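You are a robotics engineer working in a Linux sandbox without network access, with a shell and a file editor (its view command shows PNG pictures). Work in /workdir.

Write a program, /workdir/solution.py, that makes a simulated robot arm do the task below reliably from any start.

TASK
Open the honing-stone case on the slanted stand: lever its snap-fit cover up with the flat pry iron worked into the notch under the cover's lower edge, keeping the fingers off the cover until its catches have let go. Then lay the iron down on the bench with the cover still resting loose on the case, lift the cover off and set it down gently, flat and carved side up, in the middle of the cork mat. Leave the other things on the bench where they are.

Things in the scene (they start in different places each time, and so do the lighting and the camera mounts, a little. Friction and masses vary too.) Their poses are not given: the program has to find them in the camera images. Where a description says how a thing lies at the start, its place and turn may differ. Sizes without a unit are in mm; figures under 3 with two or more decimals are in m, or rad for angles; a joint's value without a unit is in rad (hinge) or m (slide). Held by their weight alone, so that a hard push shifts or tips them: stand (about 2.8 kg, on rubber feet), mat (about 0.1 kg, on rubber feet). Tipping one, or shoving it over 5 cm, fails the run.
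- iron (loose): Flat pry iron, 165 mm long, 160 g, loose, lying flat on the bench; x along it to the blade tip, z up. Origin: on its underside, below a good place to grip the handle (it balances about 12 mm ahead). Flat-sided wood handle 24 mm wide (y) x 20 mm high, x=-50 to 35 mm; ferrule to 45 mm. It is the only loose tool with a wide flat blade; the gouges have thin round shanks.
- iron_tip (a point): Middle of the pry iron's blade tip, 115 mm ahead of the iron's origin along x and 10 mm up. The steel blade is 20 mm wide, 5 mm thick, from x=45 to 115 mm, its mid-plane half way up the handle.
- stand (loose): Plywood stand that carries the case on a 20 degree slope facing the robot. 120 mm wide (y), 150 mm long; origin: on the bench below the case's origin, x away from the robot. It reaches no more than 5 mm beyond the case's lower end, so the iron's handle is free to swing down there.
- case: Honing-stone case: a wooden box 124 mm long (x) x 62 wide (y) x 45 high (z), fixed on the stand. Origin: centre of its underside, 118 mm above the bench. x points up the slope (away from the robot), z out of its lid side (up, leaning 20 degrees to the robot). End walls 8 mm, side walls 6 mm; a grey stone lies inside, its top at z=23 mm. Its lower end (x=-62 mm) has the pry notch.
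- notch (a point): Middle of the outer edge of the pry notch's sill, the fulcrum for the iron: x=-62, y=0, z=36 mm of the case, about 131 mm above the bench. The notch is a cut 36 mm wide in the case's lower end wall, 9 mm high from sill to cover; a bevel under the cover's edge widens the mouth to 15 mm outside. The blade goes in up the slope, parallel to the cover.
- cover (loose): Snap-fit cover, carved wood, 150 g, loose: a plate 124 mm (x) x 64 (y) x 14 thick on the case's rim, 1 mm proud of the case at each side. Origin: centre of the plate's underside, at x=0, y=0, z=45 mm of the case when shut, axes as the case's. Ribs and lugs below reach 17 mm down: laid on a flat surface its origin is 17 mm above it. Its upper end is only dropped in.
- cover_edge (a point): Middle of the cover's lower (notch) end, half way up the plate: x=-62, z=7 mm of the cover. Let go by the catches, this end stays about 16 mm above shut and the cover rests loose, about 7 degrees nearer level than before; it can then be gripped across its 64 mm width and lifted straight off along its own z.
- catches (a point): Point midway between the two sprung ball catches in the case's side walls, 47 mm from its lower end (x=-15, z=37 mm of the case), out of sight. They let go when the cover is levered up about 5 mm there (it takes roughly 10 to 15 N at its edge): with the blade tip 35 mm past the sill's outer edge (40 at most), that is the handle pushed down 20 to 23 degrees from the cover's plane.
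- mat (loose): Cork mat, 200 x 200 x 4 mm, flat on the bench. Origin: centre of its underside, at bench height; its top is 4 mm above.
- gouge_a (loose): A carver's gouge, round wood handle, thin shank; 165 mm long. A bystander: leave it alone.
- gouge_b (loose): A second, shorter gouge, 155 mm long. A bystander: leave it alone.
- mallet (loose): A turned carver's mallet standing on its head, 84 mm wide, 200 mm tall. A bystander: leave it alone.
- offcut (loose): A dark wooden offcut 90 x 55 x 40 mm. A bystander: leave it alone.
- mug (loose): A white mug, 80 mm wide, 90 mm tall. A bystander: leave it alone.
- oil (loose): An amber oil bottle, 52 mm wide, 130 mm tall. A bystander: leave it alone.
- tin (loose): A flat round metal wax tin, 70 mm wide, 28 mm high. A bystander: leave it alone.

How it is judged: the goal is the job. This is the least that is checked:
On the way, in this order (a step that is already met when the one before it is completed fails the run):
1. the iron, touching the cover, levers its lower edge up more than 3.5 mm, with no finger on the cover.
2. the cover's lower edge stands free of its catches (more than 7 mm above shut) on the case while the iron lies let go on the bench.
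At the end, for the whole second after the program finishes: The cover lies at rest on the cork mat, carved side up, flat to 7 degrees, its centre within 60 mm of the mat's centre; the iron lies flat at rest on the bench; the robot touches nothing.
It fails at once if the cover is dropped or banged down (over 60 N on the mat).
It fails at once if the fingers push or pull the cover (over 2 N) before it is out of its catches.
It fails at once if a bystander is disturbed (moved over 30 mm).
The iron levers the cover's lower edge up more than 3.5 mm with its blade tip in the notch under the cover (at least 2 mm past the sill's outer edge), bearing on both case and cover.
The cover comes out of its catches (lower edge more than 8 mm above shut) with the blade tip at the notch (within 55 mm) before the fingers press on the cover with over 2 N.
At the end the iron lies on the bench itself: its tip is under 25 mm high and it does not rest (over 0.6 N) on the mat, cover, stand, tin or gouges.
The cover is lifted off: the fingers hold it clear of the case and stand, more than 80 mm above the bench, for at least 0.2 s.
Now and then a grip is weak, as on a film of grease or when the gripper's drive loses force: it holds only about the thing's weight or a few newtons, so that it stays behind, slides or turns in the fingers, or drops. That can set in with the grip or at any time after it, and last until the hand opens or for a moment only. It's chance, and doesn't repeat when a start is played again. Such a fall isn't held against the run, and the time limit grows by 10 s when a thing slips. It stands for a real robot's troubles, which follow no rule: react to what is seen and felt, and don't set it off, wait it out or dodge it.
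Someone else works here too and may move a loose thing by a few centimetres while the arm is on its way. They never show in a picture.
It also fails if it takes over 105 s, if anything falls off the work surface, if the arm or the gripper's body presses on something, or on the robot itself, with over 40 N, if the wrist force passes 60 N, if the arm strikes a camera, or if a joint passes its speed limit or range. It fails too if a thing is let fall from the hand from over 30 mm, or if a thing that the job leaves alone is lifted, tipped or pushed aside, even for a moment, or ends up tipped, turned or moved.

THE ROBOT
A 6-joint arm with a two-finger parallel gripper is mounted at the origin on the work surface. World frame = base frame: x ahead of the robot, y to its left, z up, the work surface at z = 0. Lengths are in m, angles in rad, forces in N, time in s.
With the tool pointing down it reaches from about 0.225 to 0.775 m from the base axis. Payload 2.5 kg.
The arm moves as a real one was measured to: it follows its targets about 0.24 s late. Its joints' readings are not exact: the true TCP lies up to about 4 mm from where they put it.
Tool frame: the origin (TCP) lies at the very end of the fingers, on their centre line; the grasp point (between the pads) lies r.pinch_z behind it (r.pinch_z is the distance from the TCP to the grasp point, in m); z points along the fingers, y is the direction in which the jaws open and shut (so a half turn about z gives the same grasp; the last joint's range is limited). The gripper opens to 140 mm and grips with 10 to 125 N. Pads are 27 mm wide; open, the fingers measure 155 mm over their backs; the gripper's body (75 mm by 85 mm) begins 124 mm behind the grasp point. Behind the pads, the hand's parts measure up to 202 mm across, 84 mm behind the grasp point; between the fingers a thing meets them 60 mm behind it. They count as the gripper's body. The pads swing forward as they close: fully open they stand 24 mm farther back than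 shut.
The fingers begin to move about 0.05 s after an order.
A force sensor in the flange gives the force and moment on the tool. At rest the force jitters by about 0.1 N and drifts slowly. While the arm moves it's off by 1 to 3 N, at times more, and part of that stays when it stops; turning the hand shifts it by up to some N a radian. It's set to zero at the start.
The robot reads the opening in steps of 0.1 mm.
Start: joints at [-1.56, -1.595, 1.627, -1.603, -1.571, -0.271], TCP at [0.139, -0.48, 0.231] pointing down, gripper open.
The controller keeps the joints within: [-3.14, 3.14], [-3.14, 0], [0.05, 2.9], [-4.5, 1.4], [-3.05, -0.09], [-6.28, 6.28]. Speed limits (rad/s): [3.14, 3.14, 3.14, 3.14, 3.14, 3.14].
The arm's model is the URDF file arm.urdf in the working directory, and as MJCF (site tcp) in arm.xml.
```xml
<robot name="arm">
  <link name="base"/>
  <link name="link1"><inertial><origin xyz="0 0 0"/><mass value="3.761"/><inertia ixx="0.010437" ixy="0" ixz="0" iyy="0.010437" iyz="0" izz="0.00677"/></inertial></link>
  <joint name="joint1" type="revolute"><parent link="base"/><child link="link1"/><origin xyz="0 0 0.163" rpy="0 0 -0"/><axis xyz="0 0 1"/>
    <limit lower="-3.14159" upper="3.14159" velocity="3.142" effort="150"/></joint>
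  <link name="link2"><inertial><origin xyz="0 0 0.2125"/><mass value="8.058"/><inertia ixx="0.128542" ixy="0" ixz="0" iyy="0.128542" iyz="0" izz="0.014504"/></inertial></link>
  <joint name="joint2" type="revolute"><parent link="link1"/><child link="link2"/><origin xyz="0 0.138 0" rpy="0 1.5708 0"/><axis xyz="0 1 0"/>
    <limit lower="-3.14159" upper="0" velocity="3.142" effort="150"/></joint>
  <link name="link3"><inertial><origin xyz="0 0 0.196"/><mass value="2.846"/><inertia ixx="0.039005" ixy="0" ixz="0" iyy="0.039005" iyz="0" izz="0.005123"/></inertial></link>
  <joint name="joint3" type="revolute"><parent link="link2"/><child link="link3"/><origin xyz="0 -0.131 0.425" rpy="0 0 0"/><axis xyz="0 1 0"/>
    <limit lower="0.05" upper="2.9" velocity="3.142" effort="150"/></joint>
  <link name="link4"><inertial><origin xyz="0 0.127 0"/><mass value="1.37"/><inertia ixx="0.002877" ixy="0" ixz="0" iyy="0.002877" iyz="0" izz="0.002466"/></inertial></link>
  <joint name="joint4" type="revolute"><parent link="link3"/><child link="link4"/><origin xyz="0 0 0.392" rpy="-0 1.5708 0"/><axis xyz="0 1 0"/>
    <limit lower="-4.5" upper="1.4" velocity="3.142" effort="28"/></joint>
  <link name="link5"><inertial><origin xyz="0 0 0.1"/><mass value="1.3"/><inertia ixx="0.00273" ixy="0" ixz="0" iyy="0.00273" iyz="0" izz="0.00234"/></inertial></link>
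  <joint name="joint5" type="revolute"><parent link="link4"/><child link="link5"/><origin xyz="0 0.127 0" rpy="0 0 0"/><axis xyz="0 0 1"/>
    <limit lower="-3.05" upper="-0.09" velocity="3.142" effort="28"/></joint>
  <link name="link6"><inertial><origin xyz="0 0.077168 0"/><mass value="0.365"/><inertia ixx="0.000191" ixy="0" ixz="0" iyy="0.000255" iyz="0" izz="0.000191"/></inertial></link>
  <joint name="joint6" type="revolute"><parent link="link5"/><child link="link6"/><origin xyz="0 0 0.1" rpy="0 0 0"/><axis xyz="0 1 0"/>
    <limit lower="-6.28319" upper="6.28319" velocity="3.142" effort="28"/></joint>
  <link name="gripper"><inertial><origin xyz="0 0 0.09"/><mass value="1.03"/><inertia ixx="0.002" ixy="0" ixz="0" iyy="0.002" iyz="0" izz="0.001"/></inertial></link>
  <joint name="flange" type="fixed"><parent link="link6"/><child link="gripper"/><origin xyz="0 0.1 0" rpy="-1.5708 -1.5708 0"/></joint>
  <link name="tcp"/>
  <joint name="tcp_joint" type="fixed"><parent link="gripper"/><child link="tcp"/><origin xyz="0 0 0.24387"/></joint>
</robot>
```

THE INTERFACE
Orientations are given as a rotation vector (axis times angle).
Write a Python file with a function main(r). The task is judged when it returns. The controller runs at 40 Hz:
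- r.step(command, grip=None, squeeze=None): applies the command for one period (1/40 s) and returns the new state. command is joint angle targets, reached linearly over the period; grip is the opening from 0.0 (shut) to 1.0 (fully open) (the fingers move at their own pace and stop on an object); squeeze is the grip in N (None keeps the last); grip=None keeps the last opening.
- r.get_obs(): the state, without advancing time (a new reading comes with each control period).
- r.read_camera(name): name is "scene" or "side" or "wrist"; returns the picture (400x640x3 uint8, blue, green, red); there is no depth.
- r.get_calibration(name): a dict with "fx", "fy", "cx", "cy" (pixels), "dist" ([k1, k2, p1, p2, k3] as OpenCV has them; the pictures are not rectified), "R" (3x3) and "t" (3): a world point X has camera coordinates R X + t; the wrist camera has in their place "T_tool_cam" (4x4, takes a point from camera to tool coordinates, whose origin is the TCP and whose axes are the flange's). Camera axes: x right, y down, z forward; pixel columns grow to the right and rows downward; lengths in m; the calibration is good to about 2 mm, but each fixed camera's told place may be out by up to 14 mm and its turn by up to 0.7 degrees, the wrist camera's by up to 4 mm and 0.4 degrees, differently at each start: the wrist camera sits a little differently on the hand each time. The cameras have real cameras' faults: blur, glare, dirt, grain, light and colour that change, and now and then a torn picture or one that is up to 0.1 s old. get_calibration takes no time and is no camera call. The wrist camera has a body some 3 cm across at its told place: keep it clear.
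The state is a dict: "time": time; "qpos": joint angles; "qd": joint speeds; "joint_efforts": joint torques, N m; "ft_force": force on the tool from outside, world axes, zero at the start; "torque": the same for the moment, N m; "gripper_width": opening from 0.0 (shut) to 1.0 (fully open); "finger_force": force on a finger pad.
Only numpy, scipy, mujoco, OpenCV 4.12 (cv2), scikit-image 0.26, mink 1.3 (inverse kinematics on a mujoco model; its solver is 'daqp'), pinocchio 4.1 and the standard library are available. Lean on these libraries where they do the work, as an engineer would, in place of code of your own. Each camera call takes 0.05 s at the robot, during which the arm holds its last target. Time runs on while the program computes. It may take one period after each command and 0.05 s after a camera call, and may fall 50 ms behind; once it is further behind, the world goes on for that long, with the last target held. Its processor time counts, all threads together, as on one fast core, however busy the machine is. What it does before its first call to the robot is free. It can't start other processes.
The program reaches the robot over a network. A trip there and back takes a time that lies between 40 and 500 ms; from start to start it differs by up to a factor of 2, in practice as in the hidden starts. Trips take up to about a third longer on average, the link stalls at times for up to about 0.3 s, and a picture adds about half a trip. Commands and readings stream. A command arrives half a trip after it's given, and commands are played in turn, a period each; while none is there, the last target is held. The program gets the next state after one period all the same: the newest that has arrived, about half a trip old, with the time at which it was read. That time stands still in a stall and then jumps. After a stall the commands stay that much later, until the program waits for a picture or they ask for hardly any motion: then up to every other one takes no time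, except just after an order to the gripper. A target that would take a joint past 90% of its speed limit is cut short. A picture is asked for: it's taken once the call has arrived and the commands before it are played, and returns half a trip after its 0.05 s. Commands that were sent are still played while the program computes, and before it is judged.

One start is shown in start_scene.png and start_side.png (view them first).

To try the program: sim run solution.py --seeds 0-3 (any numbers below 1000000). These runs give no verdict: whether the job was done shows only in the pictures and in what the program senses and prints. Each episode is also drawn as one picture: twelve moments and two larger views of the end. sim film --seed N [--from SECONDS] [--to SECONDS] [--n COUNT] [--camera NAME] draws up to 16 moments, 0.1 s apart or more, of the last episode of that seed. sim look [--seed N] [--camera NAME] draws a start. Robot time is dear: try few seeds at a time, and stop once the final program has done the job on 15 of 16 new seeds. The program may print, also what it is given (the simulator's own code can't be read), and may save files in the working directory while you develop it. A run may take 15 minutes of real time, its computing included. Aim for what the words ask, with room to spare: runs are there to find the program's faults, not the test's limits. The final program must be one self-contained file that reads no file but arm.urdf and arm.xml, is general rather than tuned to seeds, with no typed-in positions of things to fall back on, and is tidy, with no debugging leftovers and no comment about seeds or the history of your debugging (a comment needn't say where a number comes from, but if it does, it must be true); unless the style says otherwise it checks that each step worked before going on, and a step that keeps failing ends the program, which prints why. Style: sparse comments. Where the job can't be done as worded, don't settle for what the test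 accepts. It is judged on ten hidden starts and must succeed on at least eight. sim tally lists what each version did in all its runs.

```bash
cd /workdir && ls -la && cat arm.xml && sim --help; nproc; python3 --version
```

View /workdir/start_scene.png

View /workdir/start_side.png

```text
total 644
drwxr-xr-x  3 agent agent   4096 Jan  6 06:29 .
drwxr-xr-x 23 root  root    4096 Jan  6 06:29 ..
-rw-r--r--  1 agent agent   2854 Jan  1  1970 arm.urdf
-rw-r--r--  1 agent agent   1910 Jan  1  1970 arm.xml
drwxr-xr-x  2 agent agent   4096 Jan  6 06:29 pics
-rw-r--r--  1 agent agent 354805 Jan  1  1970 start_scene.png
-rw-r--r--  1 agent agent 282344 Jan  1  1970 start_side.png
<mujoco model="arm">
  <compiler angle="radian" eulerseq="XYZ"/>
  <worldbody>
    <body name="link1" pos="0 0 0.163" euler="0 0 -0">
      <joint name="joint1" axis="0 0 1" range="-3.14159 3.14159" armature="2.92"/>
      <inertial pos="0 0 0" mass="3.761" fullinertia="0.010437 0.010437 0.00677 0 0 0"/>
      <body name="link2" pos="0 0.138 0" euler="0 1.5708 0">
        <joint name="joint2" axis="0 1 0" range="-3.14159 0" armature="2.93"/>
        <inertial pos="0 0 0.2125" mass="8.058" fullinertia="0.128542 0.128542 0.014504 0 0 0"/>
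        <body name="link3" pos="0 -0.131 0.425" euler="0 0 0">
          <joint name="joint3" axis="0 1 0" range="0.05 2.9" armature="2.59"/>
          <inertial pos="0 0 0.196" mass="2.846" fullinertia="0.039005 0.039005 0.005123 0 0 0"/>
          <body name="link4" pos="0 0 0.392" euler="-0 1.5708 0">
            <joint name="joint4" axis="0 1 0" range="-4.5 1.4" armature="0.304"/>
            <inertial pos="0 0.127 0" mass="1.37" fullinertia="0.002877 0.002877 0.002466 0 0 0"/>
            <body name="link5" pos="0 0.127 0" euler="0 0 0">
              <joint name="joint5" axis="0 0 1" range="-3.05 -0.09" armature="0.299"/>
              <inertial pos="0 0 0.1" mass="1.3" fullinertia="0.00273 0.00273 0.00234 0 0 0"/>
              <body name="link6" pos="0 0 0.1" euler="0 0 0">
                <joint name="joint6" axis="0 1 0" range="-6.28319 6.28319" armature="0.292"/>
                <inertial pos="0 0.077168 0" mass="0.365" fullinertia="0.000191 0.000255 0.000191 0 0 0"/>
                <body name="gripper" pos="0 0.1 0" euler="-1.5708 -1.5708 0">
                  <inertial pos="0 0 0.090" mass="1.03" diaginertia="0.002 0.002 0.001"/>
                  <site name="tcp" pos="0 0 0.24387"/>
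                </body>
              </body>
            </body>
          </body>
        </body>
      </body>
    </body>
  </worldbody>
</mujoco>usage: sim [-h] {run,look,film,tally} ...

positional arguments:
  {run,look,film,tally}

options:
  -h, --help            show this help message and exit
4
Python 3.13.15
```

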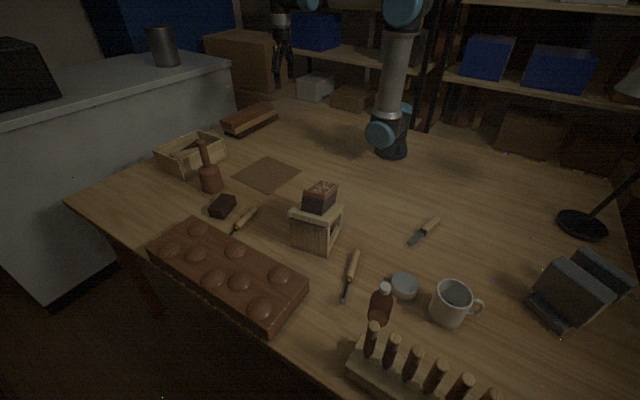

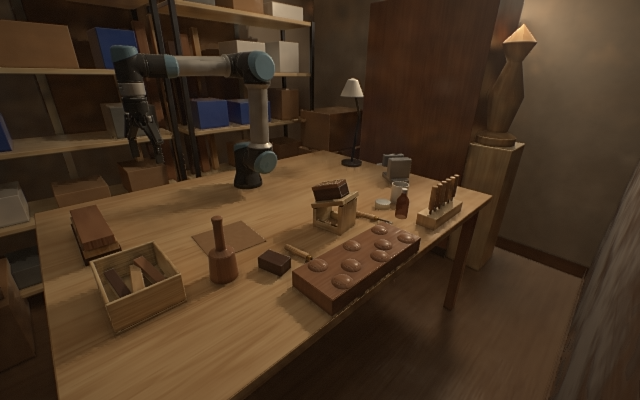

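```bash
cd /workdir && for c in run look film tally; do sim $c --help; done; ls pics; sim tally; for s in 1 2 3; do sim look --seed $s; done; sim look --seed 1 --camera wrist; ls pics
```

```text
usage: sim run [-h] [--seeds SEEDS] [--film] program

positional arguments:
  program

options:
  -h, --help     show this help message and exit
  --seeds SEEDS
  --film
usage: sim look [-h] [--seed SEED] [--camera CAMERA]

options:
  -h, --help       show this help message and exit
  --seed SEED
  --camera CAMERA
usage: sim film [-h] [--seed SEED] [--from START] [--to STOP] [--n N]
                [--camera CAMERA]

options:
  -h, --help       show this help message and exit
  --seed SEED
  --from START
  --to STOP
  --n N
  --camera CAMERA
usage: sim tally [-h] [program]

positional arguments:
  program

options:
  -h, --help  show this help message and exit
no runs yet
picture: /workdir/pics/look_1.png
picture: /workdir/pics/look_2.png
picture: /workdir/pics/look_3.png
picture: /workdir/pics/look_4.png
look_1.png
look_2.png
look_3.png
look_4.png
```

View /workdir/pics/look_1.png

View /workdir/pics/look_2.png

View /workdir/pics/look_3.png

View /workdir/pics/look_4.png

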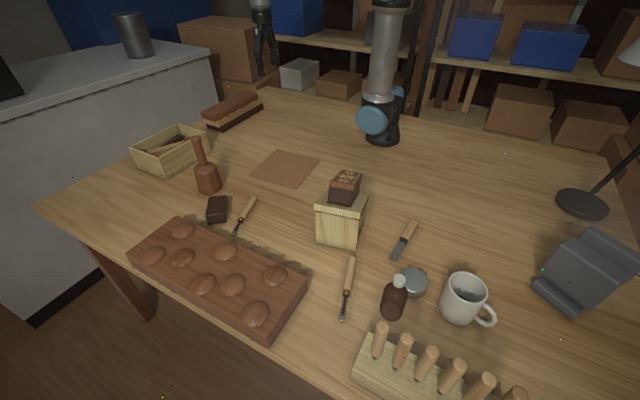

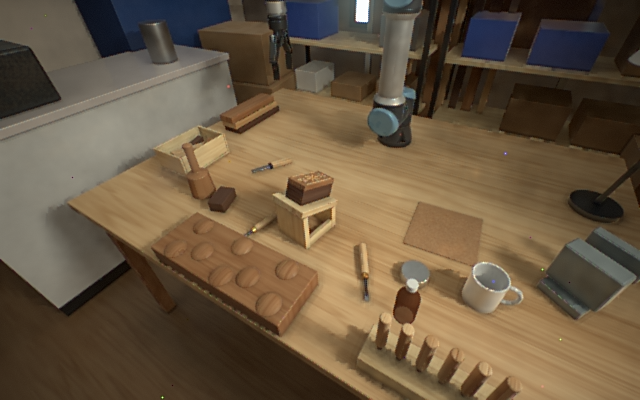

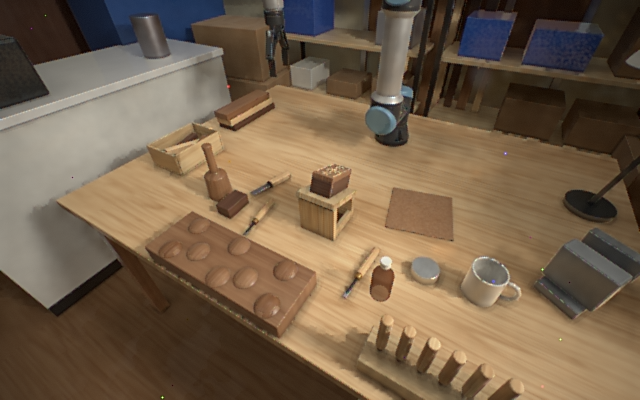

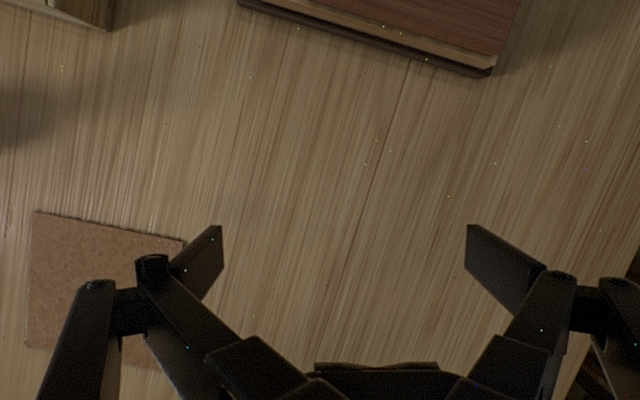

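```bash
cd /workdir && mkdir -p dev data && cat > dev/probe.py <<'E'
import numpy as np, cv2, time
def main(r):
    np.set_printoptions(precision=4, suppress=True)
    print(dir(r), r.pinch_z)
    for n in ("scene","side","wrist"):
        print(n, r.get_calibration(n))
    o=r.get_obs(); print(o)
    q=np.array(o['qpos'])
    for n in ("scene","side","wrist"):
        r.read_camera(n); print(r.get_obs()['time'])
    for i in range(60):
        o=r.step(q,grip=0.0,squeeze=40)
        if i%4==0: print(o['time'],o['gripper_width'],o['finger_force'])
    cv2.imwrite('data/closed.png',r.read_camera('wrist'))
E
time sim run dev/probe.py --seeds 0
```

```text
seed 0: ran (3.75 s)
  peaks (forces smoothed over 0.04 s; joint_speed as a share of its limit): {'wrist_N': 0.32, 'joint_speed': 0.0}
  printed:
    ['MotionError', '__class__', '__delattr__', '__dict__', '__dir__', '__doc__', '__eq__', '__format__', '__ge__', '__getattribute__', '__getstate__', '__gt__', '__hash__', '__init__', '__init_subclass__', '__le__', '__lt__', '__module__', '__ne__', '__new__', '__reduce__', '__reduce_ex__', '__repr__', '__setattr__', '__sizeof__', '__str__', '__subclasshook__', '__weakref__', 'get_calibration', 'get_obs', 'pinch_z', 'read_camera', 'step'] 0.0188
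    scene {'fx': 293.47222222222223, 'fy': 293.47222222222223, 'cx': 327.0388888888889, 'cy': 193.57222222222222, 'dist': array([0., 0., 0., 0., 0.]), 'R': array([[-0.5064,  0.8622,  0.0139],
           [ 0.5587,  0.3403, -0.7563],
           [-0.6568, -0.3752, -0.654 ]]), 't': array([ 0.2697, -0.2376,  1.3152])}
    side {'fx': 289.15000000000003, 'fy': 289.15000000000003, 'cx': 321.6277777777778, 'cy': 196.1, 'dist': array([0., 0., 0., 0., 0.]), 'R': array([[ 0.7028,  0.7113,  0.0106],
           [ 0.2757, -0.2586, -0.9258],
           [-0.6558,  0.6536, -0.3779]]), 't': array([-0.4144, -0.0475,  1.5617])}
    wrist {'fx': 360.3333333333333, 'fy': 360.1666666666667, 'cx': 320.3333333333333, 'cy': 199.83333333333334, 'dist': array([-0.028 ,  0.0185,  0.    ,  0.    ,  0.    ]), 'T_tool_cam': array([[ 0.0002, -0.9797, -0.2006,  0.0662],
           [ 1.    ,  0.0001,  0.0003, -0.0159],
           [-0.0002, -0.2006,  0.9797, -0.2249],
           [ 0.    ,  0.    ,  0.    ,  1.    ]])}
    {'time': 0.0, 'qpos': array([-1.5603, -1.5945,  1.6272, -1.6035, -1.5708, -0.2713]), 'qd': array([ 0.0008, -0.    , -0.0007, -0.0003, -0.    , -0.0004]), 'joint_efforts': array([  0.013 , -22.6447, -23.7073,  -2.6542,  -0.0008,   0.0063]), 'ft_force': array([0., 0., 0.]), 'torque': array([-0.    , -0.0007,  0.0004]), 'finger_force': 0.0, 'gripper_width': 0.9998357142857142}
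    0.175
    0.4083
    0.6417
    0.6667 0.9998357142857142 0.0
    0.775 0.9998357142857142 0.0
    0.875 0.9292071428571427 0.0
    0.975 0.7511642857142856 0.0
    1.075 0.5723857142857142 0.0
    1.175 0.3943428571428571 0.0
    1.275 0.21556428571428568 0.0
    1.375 0.03678571428571428 0.0
    1.475 0.0 0.0
    1.575 0.0 0.0
    1.675 0.0 0.0
    1.775 0.0 0.0
    1.875 0.0 0.0
    1.975 0.0 0.0
    2.075 0.0 0.0
seed 0 drawn, picture: /workdir/pics/film_1_0.png
1 run

real	0m22.408s
user	0m0.063s
sys	0m0.023s
```

```bash
cd /workdir && cat > dev/bp.py <<'E'
import numpy as np
R=np.array([[-0.5064,  0.8622,  0.0139],[ 0.5587,  0.3403, -0.7563],[-0.6568, -0.3752, -0.654 ]]);t=np.array([ 0.2697, -0.2376,  1.3152])
C=-R.T@t;print(C)
def bp(u,v,z=0):
    d=R.T@np.array([(u-327)/293.5,(v-193.6)/293.5,1]);return (C+d*(z-C[2])/d[2]).round(3)
for n,p in dict(cover=(320,190,.17),mat=(267,174,0),irontip=(410,244,.01),ironend=(438,219,.01),gouge=(350,275,.01),gouge2=(245,218,.01),mallet=(212,187,0),offcut=(222,207,.02),tin=(404,285,.02),mug=(448,315,0),oil=(378,320,0),c1=(65,201,0),c2=(610,180,0),c3=(280,97,0),lamp=(582,225,0),crate=(190,165,0),strop=(250,125,0),board=(230,275,.03)).items(): print(n,bp(*p))
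E
python3 dev/bp.py; for s in 4 5 6 7 8 9 10 11 12 13 14 15; do sim look --seed $s; done
python3 -c "
import cv2,numpy as np
ims=[cv2.imread(f'pics/look_{i}.png')[90:350,130:560] for i in range(5,17)]
cv2.imwrite('data/m.png',np.vstack([np.hstack(ims[i:i+3]) for i in range(0,12,3)]))"
```

View /workdir/data/closed.png

View /workdir/data/m.png

```text
[1.13314656 0.34178298 0.67669509]
cover [0.621 0.028 0.17 ]
mat [ 0.474 -0.299  0.   ]
irontip [0.531 0.279 0.01 ]
ironend [0.386 0.323 0.01 ]
gouge [0.715 0.177 0.01 ]
gouge2 [ 0.699 -0.202  0.01 ]
mallet [ 0.637 -0.417  0.   ]
offcut [ 0.707 -0.291  0.02 ]
tin [0.677 0.31  0.02 ]
mug [0.686 0.427 0.   ]
oil [0.784 0.287 0.   ]
c1 [ 0.945 -0.78   0.   ]
c2 [-0.175  0.834  0.   ]
c3 [-0.129 -0.697  0.   ]
lamp [0.162 0.726 0.   ]
crate [ 0.586 -0.593  0.   ]
strop [ 0.212 -0.616  0.   ]
board [ 0.884 -0.08   0.03 ]
picture: /workdir/pics/look_5.png
picture: /workdir/pics/look_6.png
picture: /workdir/pics/look_7.png
picture: /workdir/pics/look_8.png
picture: /workdir/pics/look_9.png
picture: /workdir/pics/look_10.png
picture: /workdir/pics/look_11.png
picture: /workdir/pics/look_12.png
picture: /workdir/pics/look_13.png
picture: /workdir/pics/look_14.png
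picture: /workdir/pics/look_15.png
picture: /workdir/pics/look_16.png
```

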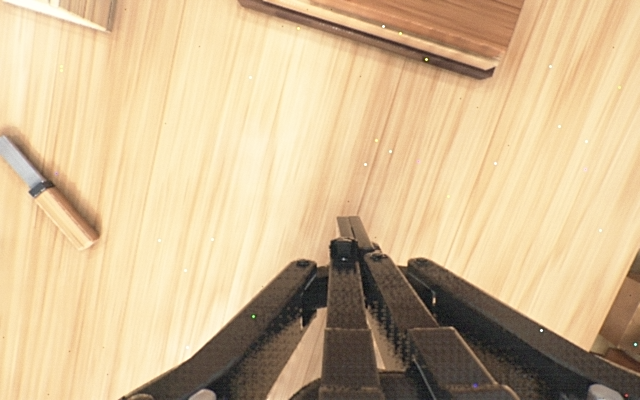

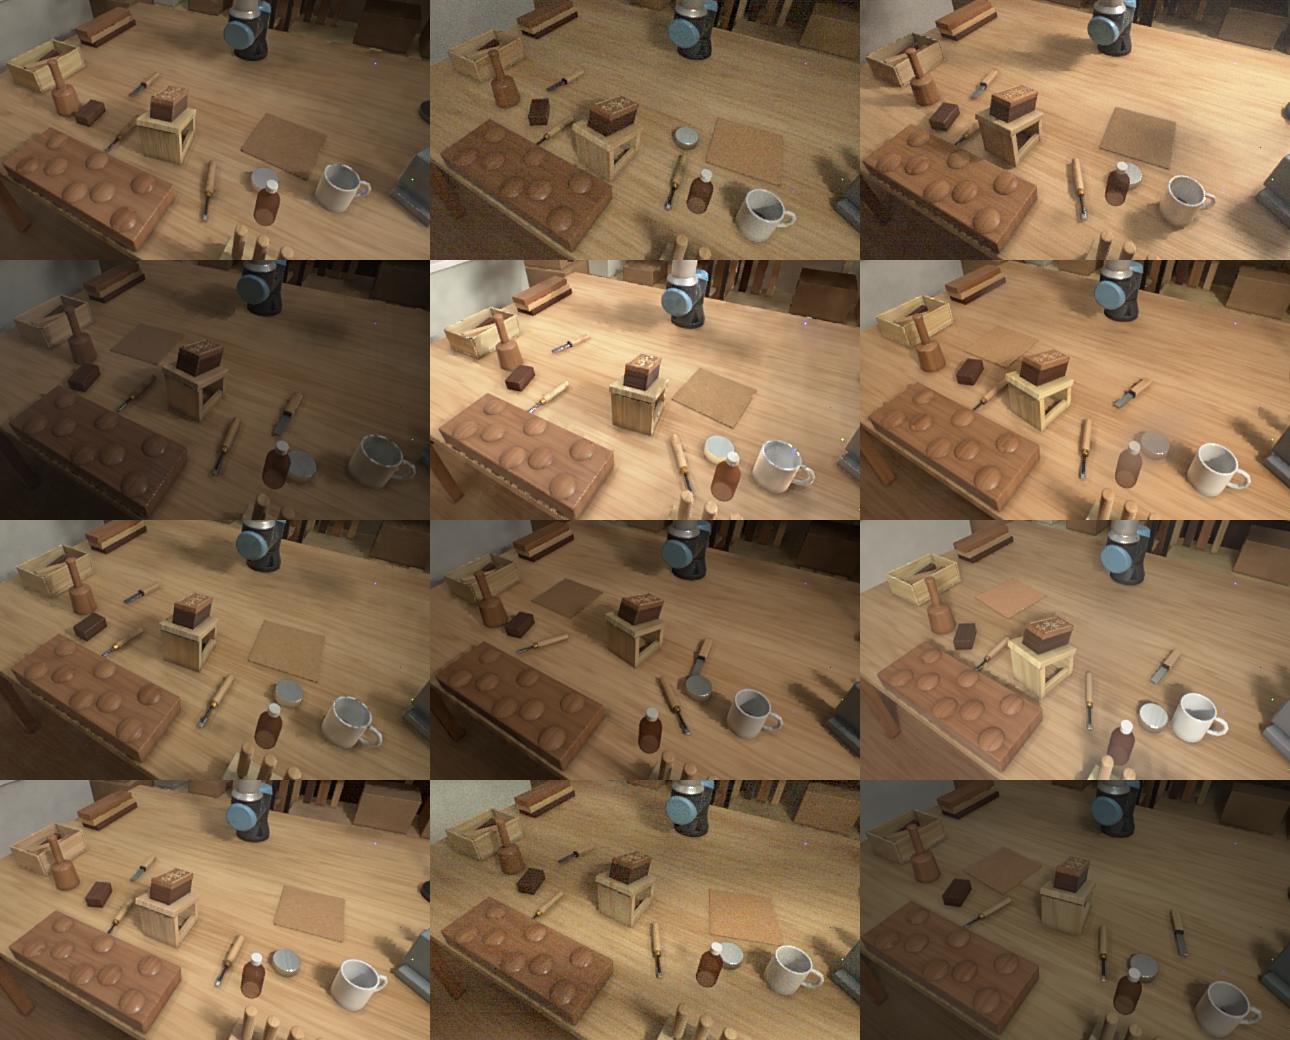

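```bash
cd /workdir && cat > dev/base.py <<'E'
import numpy as np, cv2, mujoco, mink, pickle
from scipy.spatial.transform import Rotation
DT=1/40
def pose(xyz=(0,0,0), yaw=0., pitch=0., roll=0.):
    T=np.eye(4); T[:3,:3]=Rotation.from_euler('ZYX',[yaw,pitch,roll]).as_matrix(); T[:3,3]=xyz; return T
DOWN=pose(roll=np.pi)
class Arm:
    def __init__(s,r):
        s.r=r; s.m=mujoco.MjModel.from_xml_path('arm.xml'); s.c=mink.Configuration(s.m)
        s.task=mink.FrameTask('tcp','site',1.,.3)
        s.obs=r.get_obs(); s.q=np.array(s.obs['qpos']); s.cal=r.get_calibration('wrist')
    def fk(s,q):
        s.c.update(q); return s.c.get_transform_frame_to_world('tcp','site').as_matrix()
    def ik(s,T,q):
        s.c.update(q); s.task.set_target(mink.SE3.from_matrix(T))
        for i in range(100):
            v=mink.solve_ik(s.c,[s.task],1.,'daqp',1e-6); n=np.abs(v).max()
            s.c.integrate_inplace(v,min(1,.3/max(n,1e-9)))
            if n<1e-4: break
        return s.c.q.copy()
    def step(s,q=None,**k):
        if q is not None: s.q=q
        s.obs=s.r.step(s.q,**k)
    def movej(s,T,v=1.2):
        q0=s.q; q1=s.ik(T,q0); n=int(max(.6,1.875*np.abs(q1-q0).max()/v)/DT)
        for u in np.arange(1,n+1)/n: s.step(q0+(q1-q0)*u**3*(10-15*u+6*u*u))
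    def settle(s):
        for i in range(80):
            s.step()
            if np.abs(s.obs['qpos']-s.q).max()<1e-3 and np.abs(s.obs['qd']).max()<.01: break
E
cat dev/base.py > dev/collect.py; cat >> dev/collect.py <<'E'
def main(r):
    import time
    a=Arm(r); out=[]
    def shot(tag):
        a.settle(); im=r.read_camera('wrist'); o=r.get_obs()
        out.append(dict(tag=tag,im=im,T=a.fk(o['qpos']),q=o['qpos'])); print(tag,o['time'],np.round(o['qpos'],2),np.round(o['qpos']-a.q,4),o['ft_force'].round(2))
    fixed={n:(r.read_camera(n),r.get_calibration(n)) for n in('scene','side')}
    for tag,T in [('right',pose((.40,-.24,.30),-.3)@DOWN),('high',pose((.40,0,.50),0,-.1)@DOWN),('mid',pose((.50,0,.30),0,-.3)@DOWN),('low',pose((.46,0,.22),0,-.6)@DOWN),('left',pose((.40,.24,.30),.3)@DOWN)]:
        a.movej(T); shot(tag)
    k=int(abs(a.cal['T_tool_cam'][:3,3].sum())*1e9)%100000
    pickle.dump(dict(cal=a.cal,views=out,fixed=fixed),open(f'data/c_{int(time.time()*1000)%10**9}_{k}.pkl','wb'))
E
time sim run dev/collect.py --seeds 5-8; ls data
```

```text
seed 5: ran (11.55 s)
  peaks (forces smoothed over 0.04 s; joint_speed as a share of its limit): {'wrist_N': 3.1, 'joint_speed': 0.36}
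  printed:
    right 2.3833 [-0.83 -1.67  1.52 -1.42 -1.57 -0.53] [-0.0001  0.      0.     -0.      0.      0.    ] [-1.92 -2.23 -0.22]
    high 4.1 [-0.38 -1.72  1.03 -0.97 -1.53 -0.37] [-0.0001  0.      0.0001 -0.0001 -0.     -0.    ] [-2.33 -3.29 -0.2 ]
    mid 6.225 [-0.34 -1.84  1.77 -1.78 -1.47 -0.33] [-0.      0.     -0.0001  0.0001 -0.     -0.    ] [-3.22 -3.   -0.87]
    low 8.0333 [-0.53 -2.18  2.33 -2.25 -1.28 -0.45] [ 0.      0.0001 -0.0001  0.0001 -0.      0.    ] [-4.55 -2.9  -2.55]
    left 10.1917 [ 0.25 -1.67  1.52 -1.42 -1.57 -0.05] [-0.0001 -0.0001  0.0001 -0.0001  0.     -0.0001] [-1.19 -3.86 -0.22]
seed 6: ran (11.87 s)
  peaks (forces smoothed over 0.04 s; joint_speed as a share of its limit): {'wrist_N': 3.1, 'joint_speed': 0.36}
  printed:
    right 2.65 [-0.83 -1.67  1.52 -1.42 -1.57 -0.53] [-0.0001  0.      0.     -0.     -0.      0.    ] [-4.27 -0.65  0.07]
    high 4.375 [-0.38 -1.72  1.03 -0.97 -1.53 -0.37] [-0.0001  0.      0.0001 -0.0001 -0.     -0.    ] [-4.72 -1.25 -0.39]
    mid 6.5167 [-0.34 -1.84  1.77 -1.78 -1.47 -0.33] [-0.      0.     -0.0001  0.0001 -0.     -0.    ] [-4.26 -1.07 -0.69]
    low 8.3417 [-0.53 -2.18  2.33 -2.25 -1.28 -0.45] [ 0.      0.0001 -0.0001  0.0001 -0.      0.    ] [-3.72 -1.24 -1.21]
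    left 10.5083 [ 0.25 -1.67  1.52 -1.42 -1.57 -0.05] [-0.0001 -0.0001  0.0001 -0.0001  0.     -0.0001] [-5.71 -2.23  0.2 ]
seed 7: ran (11.44 s)
  peaks (forces smoothed over 0.04 s; joint_speed as a share of its limit): {'wrist_N': 3.1, 'joint_speed': 0.36}
  printed:
    right 2.375 [-0.83 -1.67  1.52 -1.42 -1.57 -0.53] [-0.0001  0.      0.     -0.     -0.      0.    ] [-2.26  1.45 -0.22]
    high 4.05 [-0.38 -1.72  1.03 -0.97 -1.53 -0.37] [-0.0001  0.      0.0001 -0.0001 -0.     -0.0001] [-2.98  0.97 -0.48]
    mid 6.1667 [-0.34 -1.84  1.77 -1.78 -1.47 -0.33] [-0.      0.     -0.0001  0.0001 -0.     -0.    ] [-3.3   1.36  0.06]
    low 7.9417 [-0.53 -2.18  2.33 -2.25 -1.28 -0.45] [ 0.0001  0.0001 -0.0002  0.0001 -0.0001  0.    ] [-3.5   1.32 -0.19]
    left 10.0917 [ 0.25 -1.67  1.52 -1.42 -1.57 -0.05] [-0.0001 -0.0001  0.0001 -0.0001  0.     -0.0001] [-3.29  0.64  0.1 ]
seed 8: ran (12.07 s)
  peaks (forces smoothed over 0.04 s; joint_speed as a share of its limit): {'wrist_N': 3.1, 'joint_speed': 0.36}
  printed:
    right 2.7917 [-0.83 -1.67  1.52 -1.42 -1.57 -0.53] [-0. -0. -0. -0.  0.  0.] [ 5.24 -0.58 -0.07]
    high 4.5167 [-0.38 -1.72  1.03 -0.97 -1.53 -0.37] [-0.0001  0.      0.0001 -0.0001 -0.     -0.    ] [6.61 0.21 0.11]
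    mid 6.6667 [-0.34 -1.84  1.77 -1.78 -1.47 -0.33] [-0.      0.     -0.0001  0.0001 -0.     -0.    ] [6.05 0.3  1.16]
    low 8.5083 [-0.53 -2.18  2.33 -2.25 -1.28 -0.45] [ 0.      0.0001 -0.0001  0.0001 -0.      0.    ] [4.88 0.21 1.89]
    left 10.7083 [ 0.25 -1.67  1.52 -1.42 -1.57 -0.05] [-0.0001 -0.0001  0.0001 -0.0001  0.     -0.    ] [ 7.8   1.39 -0.05]
seed 5 drawn, picture: /workdir/pics/film_5_5.png
seed 6 drawn, picture: /workdir/pics/film_5_6.png
seed 7 drawn, picture: /workdir/pics/film_5_7.png
seed 8 drawn, picture: /workdir/pics/film_5_8.png
4 run
c_217320511_41907.pkl
c_217320584_36630.pkl
c_217323625_44117.pkl
c_217324106_33809.pkl
closed.png
m.png

real	0m44.788s
user	0m0.080s
sys	0m0.025s
```

```bash
cd /workdir && python3 -c "
import cv2,numpy as np,glob,pickle
fs=sorted(glob.glob('data/c_*.pkl'))
D=[pickle.load(open(f,'rb')) for f in fs]
for d in D: print(d['cal'])
for k in (0,1):
  cv2.imwrite(f'data/m{k}.png',np.vstack([np.hstack([d['views'][i]['im'] for d in D[2*k:2*k+2]]) for i in range(5)]))"
```

View /workdir/data/m0.png

View /workdir/data/m1.png

```text
{'fx': 360.3333333333333, 'fy': 360.1666666666667, 'cx': 320.3333333333333, 'cy': 199.83333333333334, 'dist': array([-0.028 ,  0.0185,  0.    ,  0.    ,  0.    ]), 'T_tool_cam': array([[ 1.82195153e-04, -9.79682125e-01, -2.00556480e-01,
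         6.62340881e-02],
       [ 9.99999956e-01,  1.31307453e-04,  2.67034904e-04,
        -1.59043493e-02],
       [-2.35274761e-04, -2.00556520e-01,  9.79682105e-01,
        -2.24871647e-01],
       [ 0.00000000e+00,  0.00000000e+00,  0.00000000e+00,
         1.00000000e+00]])}
{'fx': 360.3333333333333, 'fy': 360.1666666666667, 'cx': 320.3333333333333, 'cy': 199.83333333333334, 'dist': array([-0.028 ,  0.0185,  0.    ,  0.    ,  0.    ]), 'T_tool_cam': array([[ 1.82195153e-04, -9.79682125e-01, -2.00556480e-01,
         6.62408638e-02],
       [ 9.99999956e-01,  1.31307453e-04,  2.67034904e-04,
        -1.59051056e-02],
       [-2.35274761e-04, -2.00556520e-01,  9.79682105e-01,
        -2.24872388e-01],
       [ 0.00000000e+00,  0.00000000e+00,  0.00000000e+00,
         1.00000000e+00]])}
{'fx': 360.3333333333333, 'fy': 360.1666666666667, 'cx': 320.3333333333333, 'cy': 199.83333333333334, 'dist': array([-0.028 ,  0.0185,  0.    ,  0.    ,  0.    ]), 'T_tool_cam': array([[ 1.82195153e-04, -9.79682125e-01, -2.00556480e-01,
         6.62367848e-02],
       [ 9.99999956e-01,  1.31307453e-04,  2.67034904e-04,
        -1.59078555e-02],
       [-2.35274761e-04, -2.00556520e-01,  9.79682105e-01,
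        -2.24873047e-01],
       [ 0.00000000e+00,  0.00000000e+00,  0.00000000e+00,
         1.00000000e+00]])}
{'fx': 360.3333333333333, 'fy': 360.1666666666667, 'cx': 320.3333333333333, 'cy': 199.83333333333334, 'dist': array([-0.028 ,  0.0185,  0.    ,  0.    ,  0.    ]), 'T_tool_cam': array([[ 1.82195153e-04, -9.79682125e-01, -2.00556480e-01,
         6.62395915e-02],
       [ 9.99999956e-01,  1.31307453e-04,  2.67034904e-04,
        -1.59021294e-02],
       [-2.35274761e-04, -2.00556520e-01,  9.79682105e-01,
        -2.24871272e-01],
       [ 0.00000000e+00,  0.00000000e+00,  0.00000000e+00,
         1.00000000e+00]])}
```

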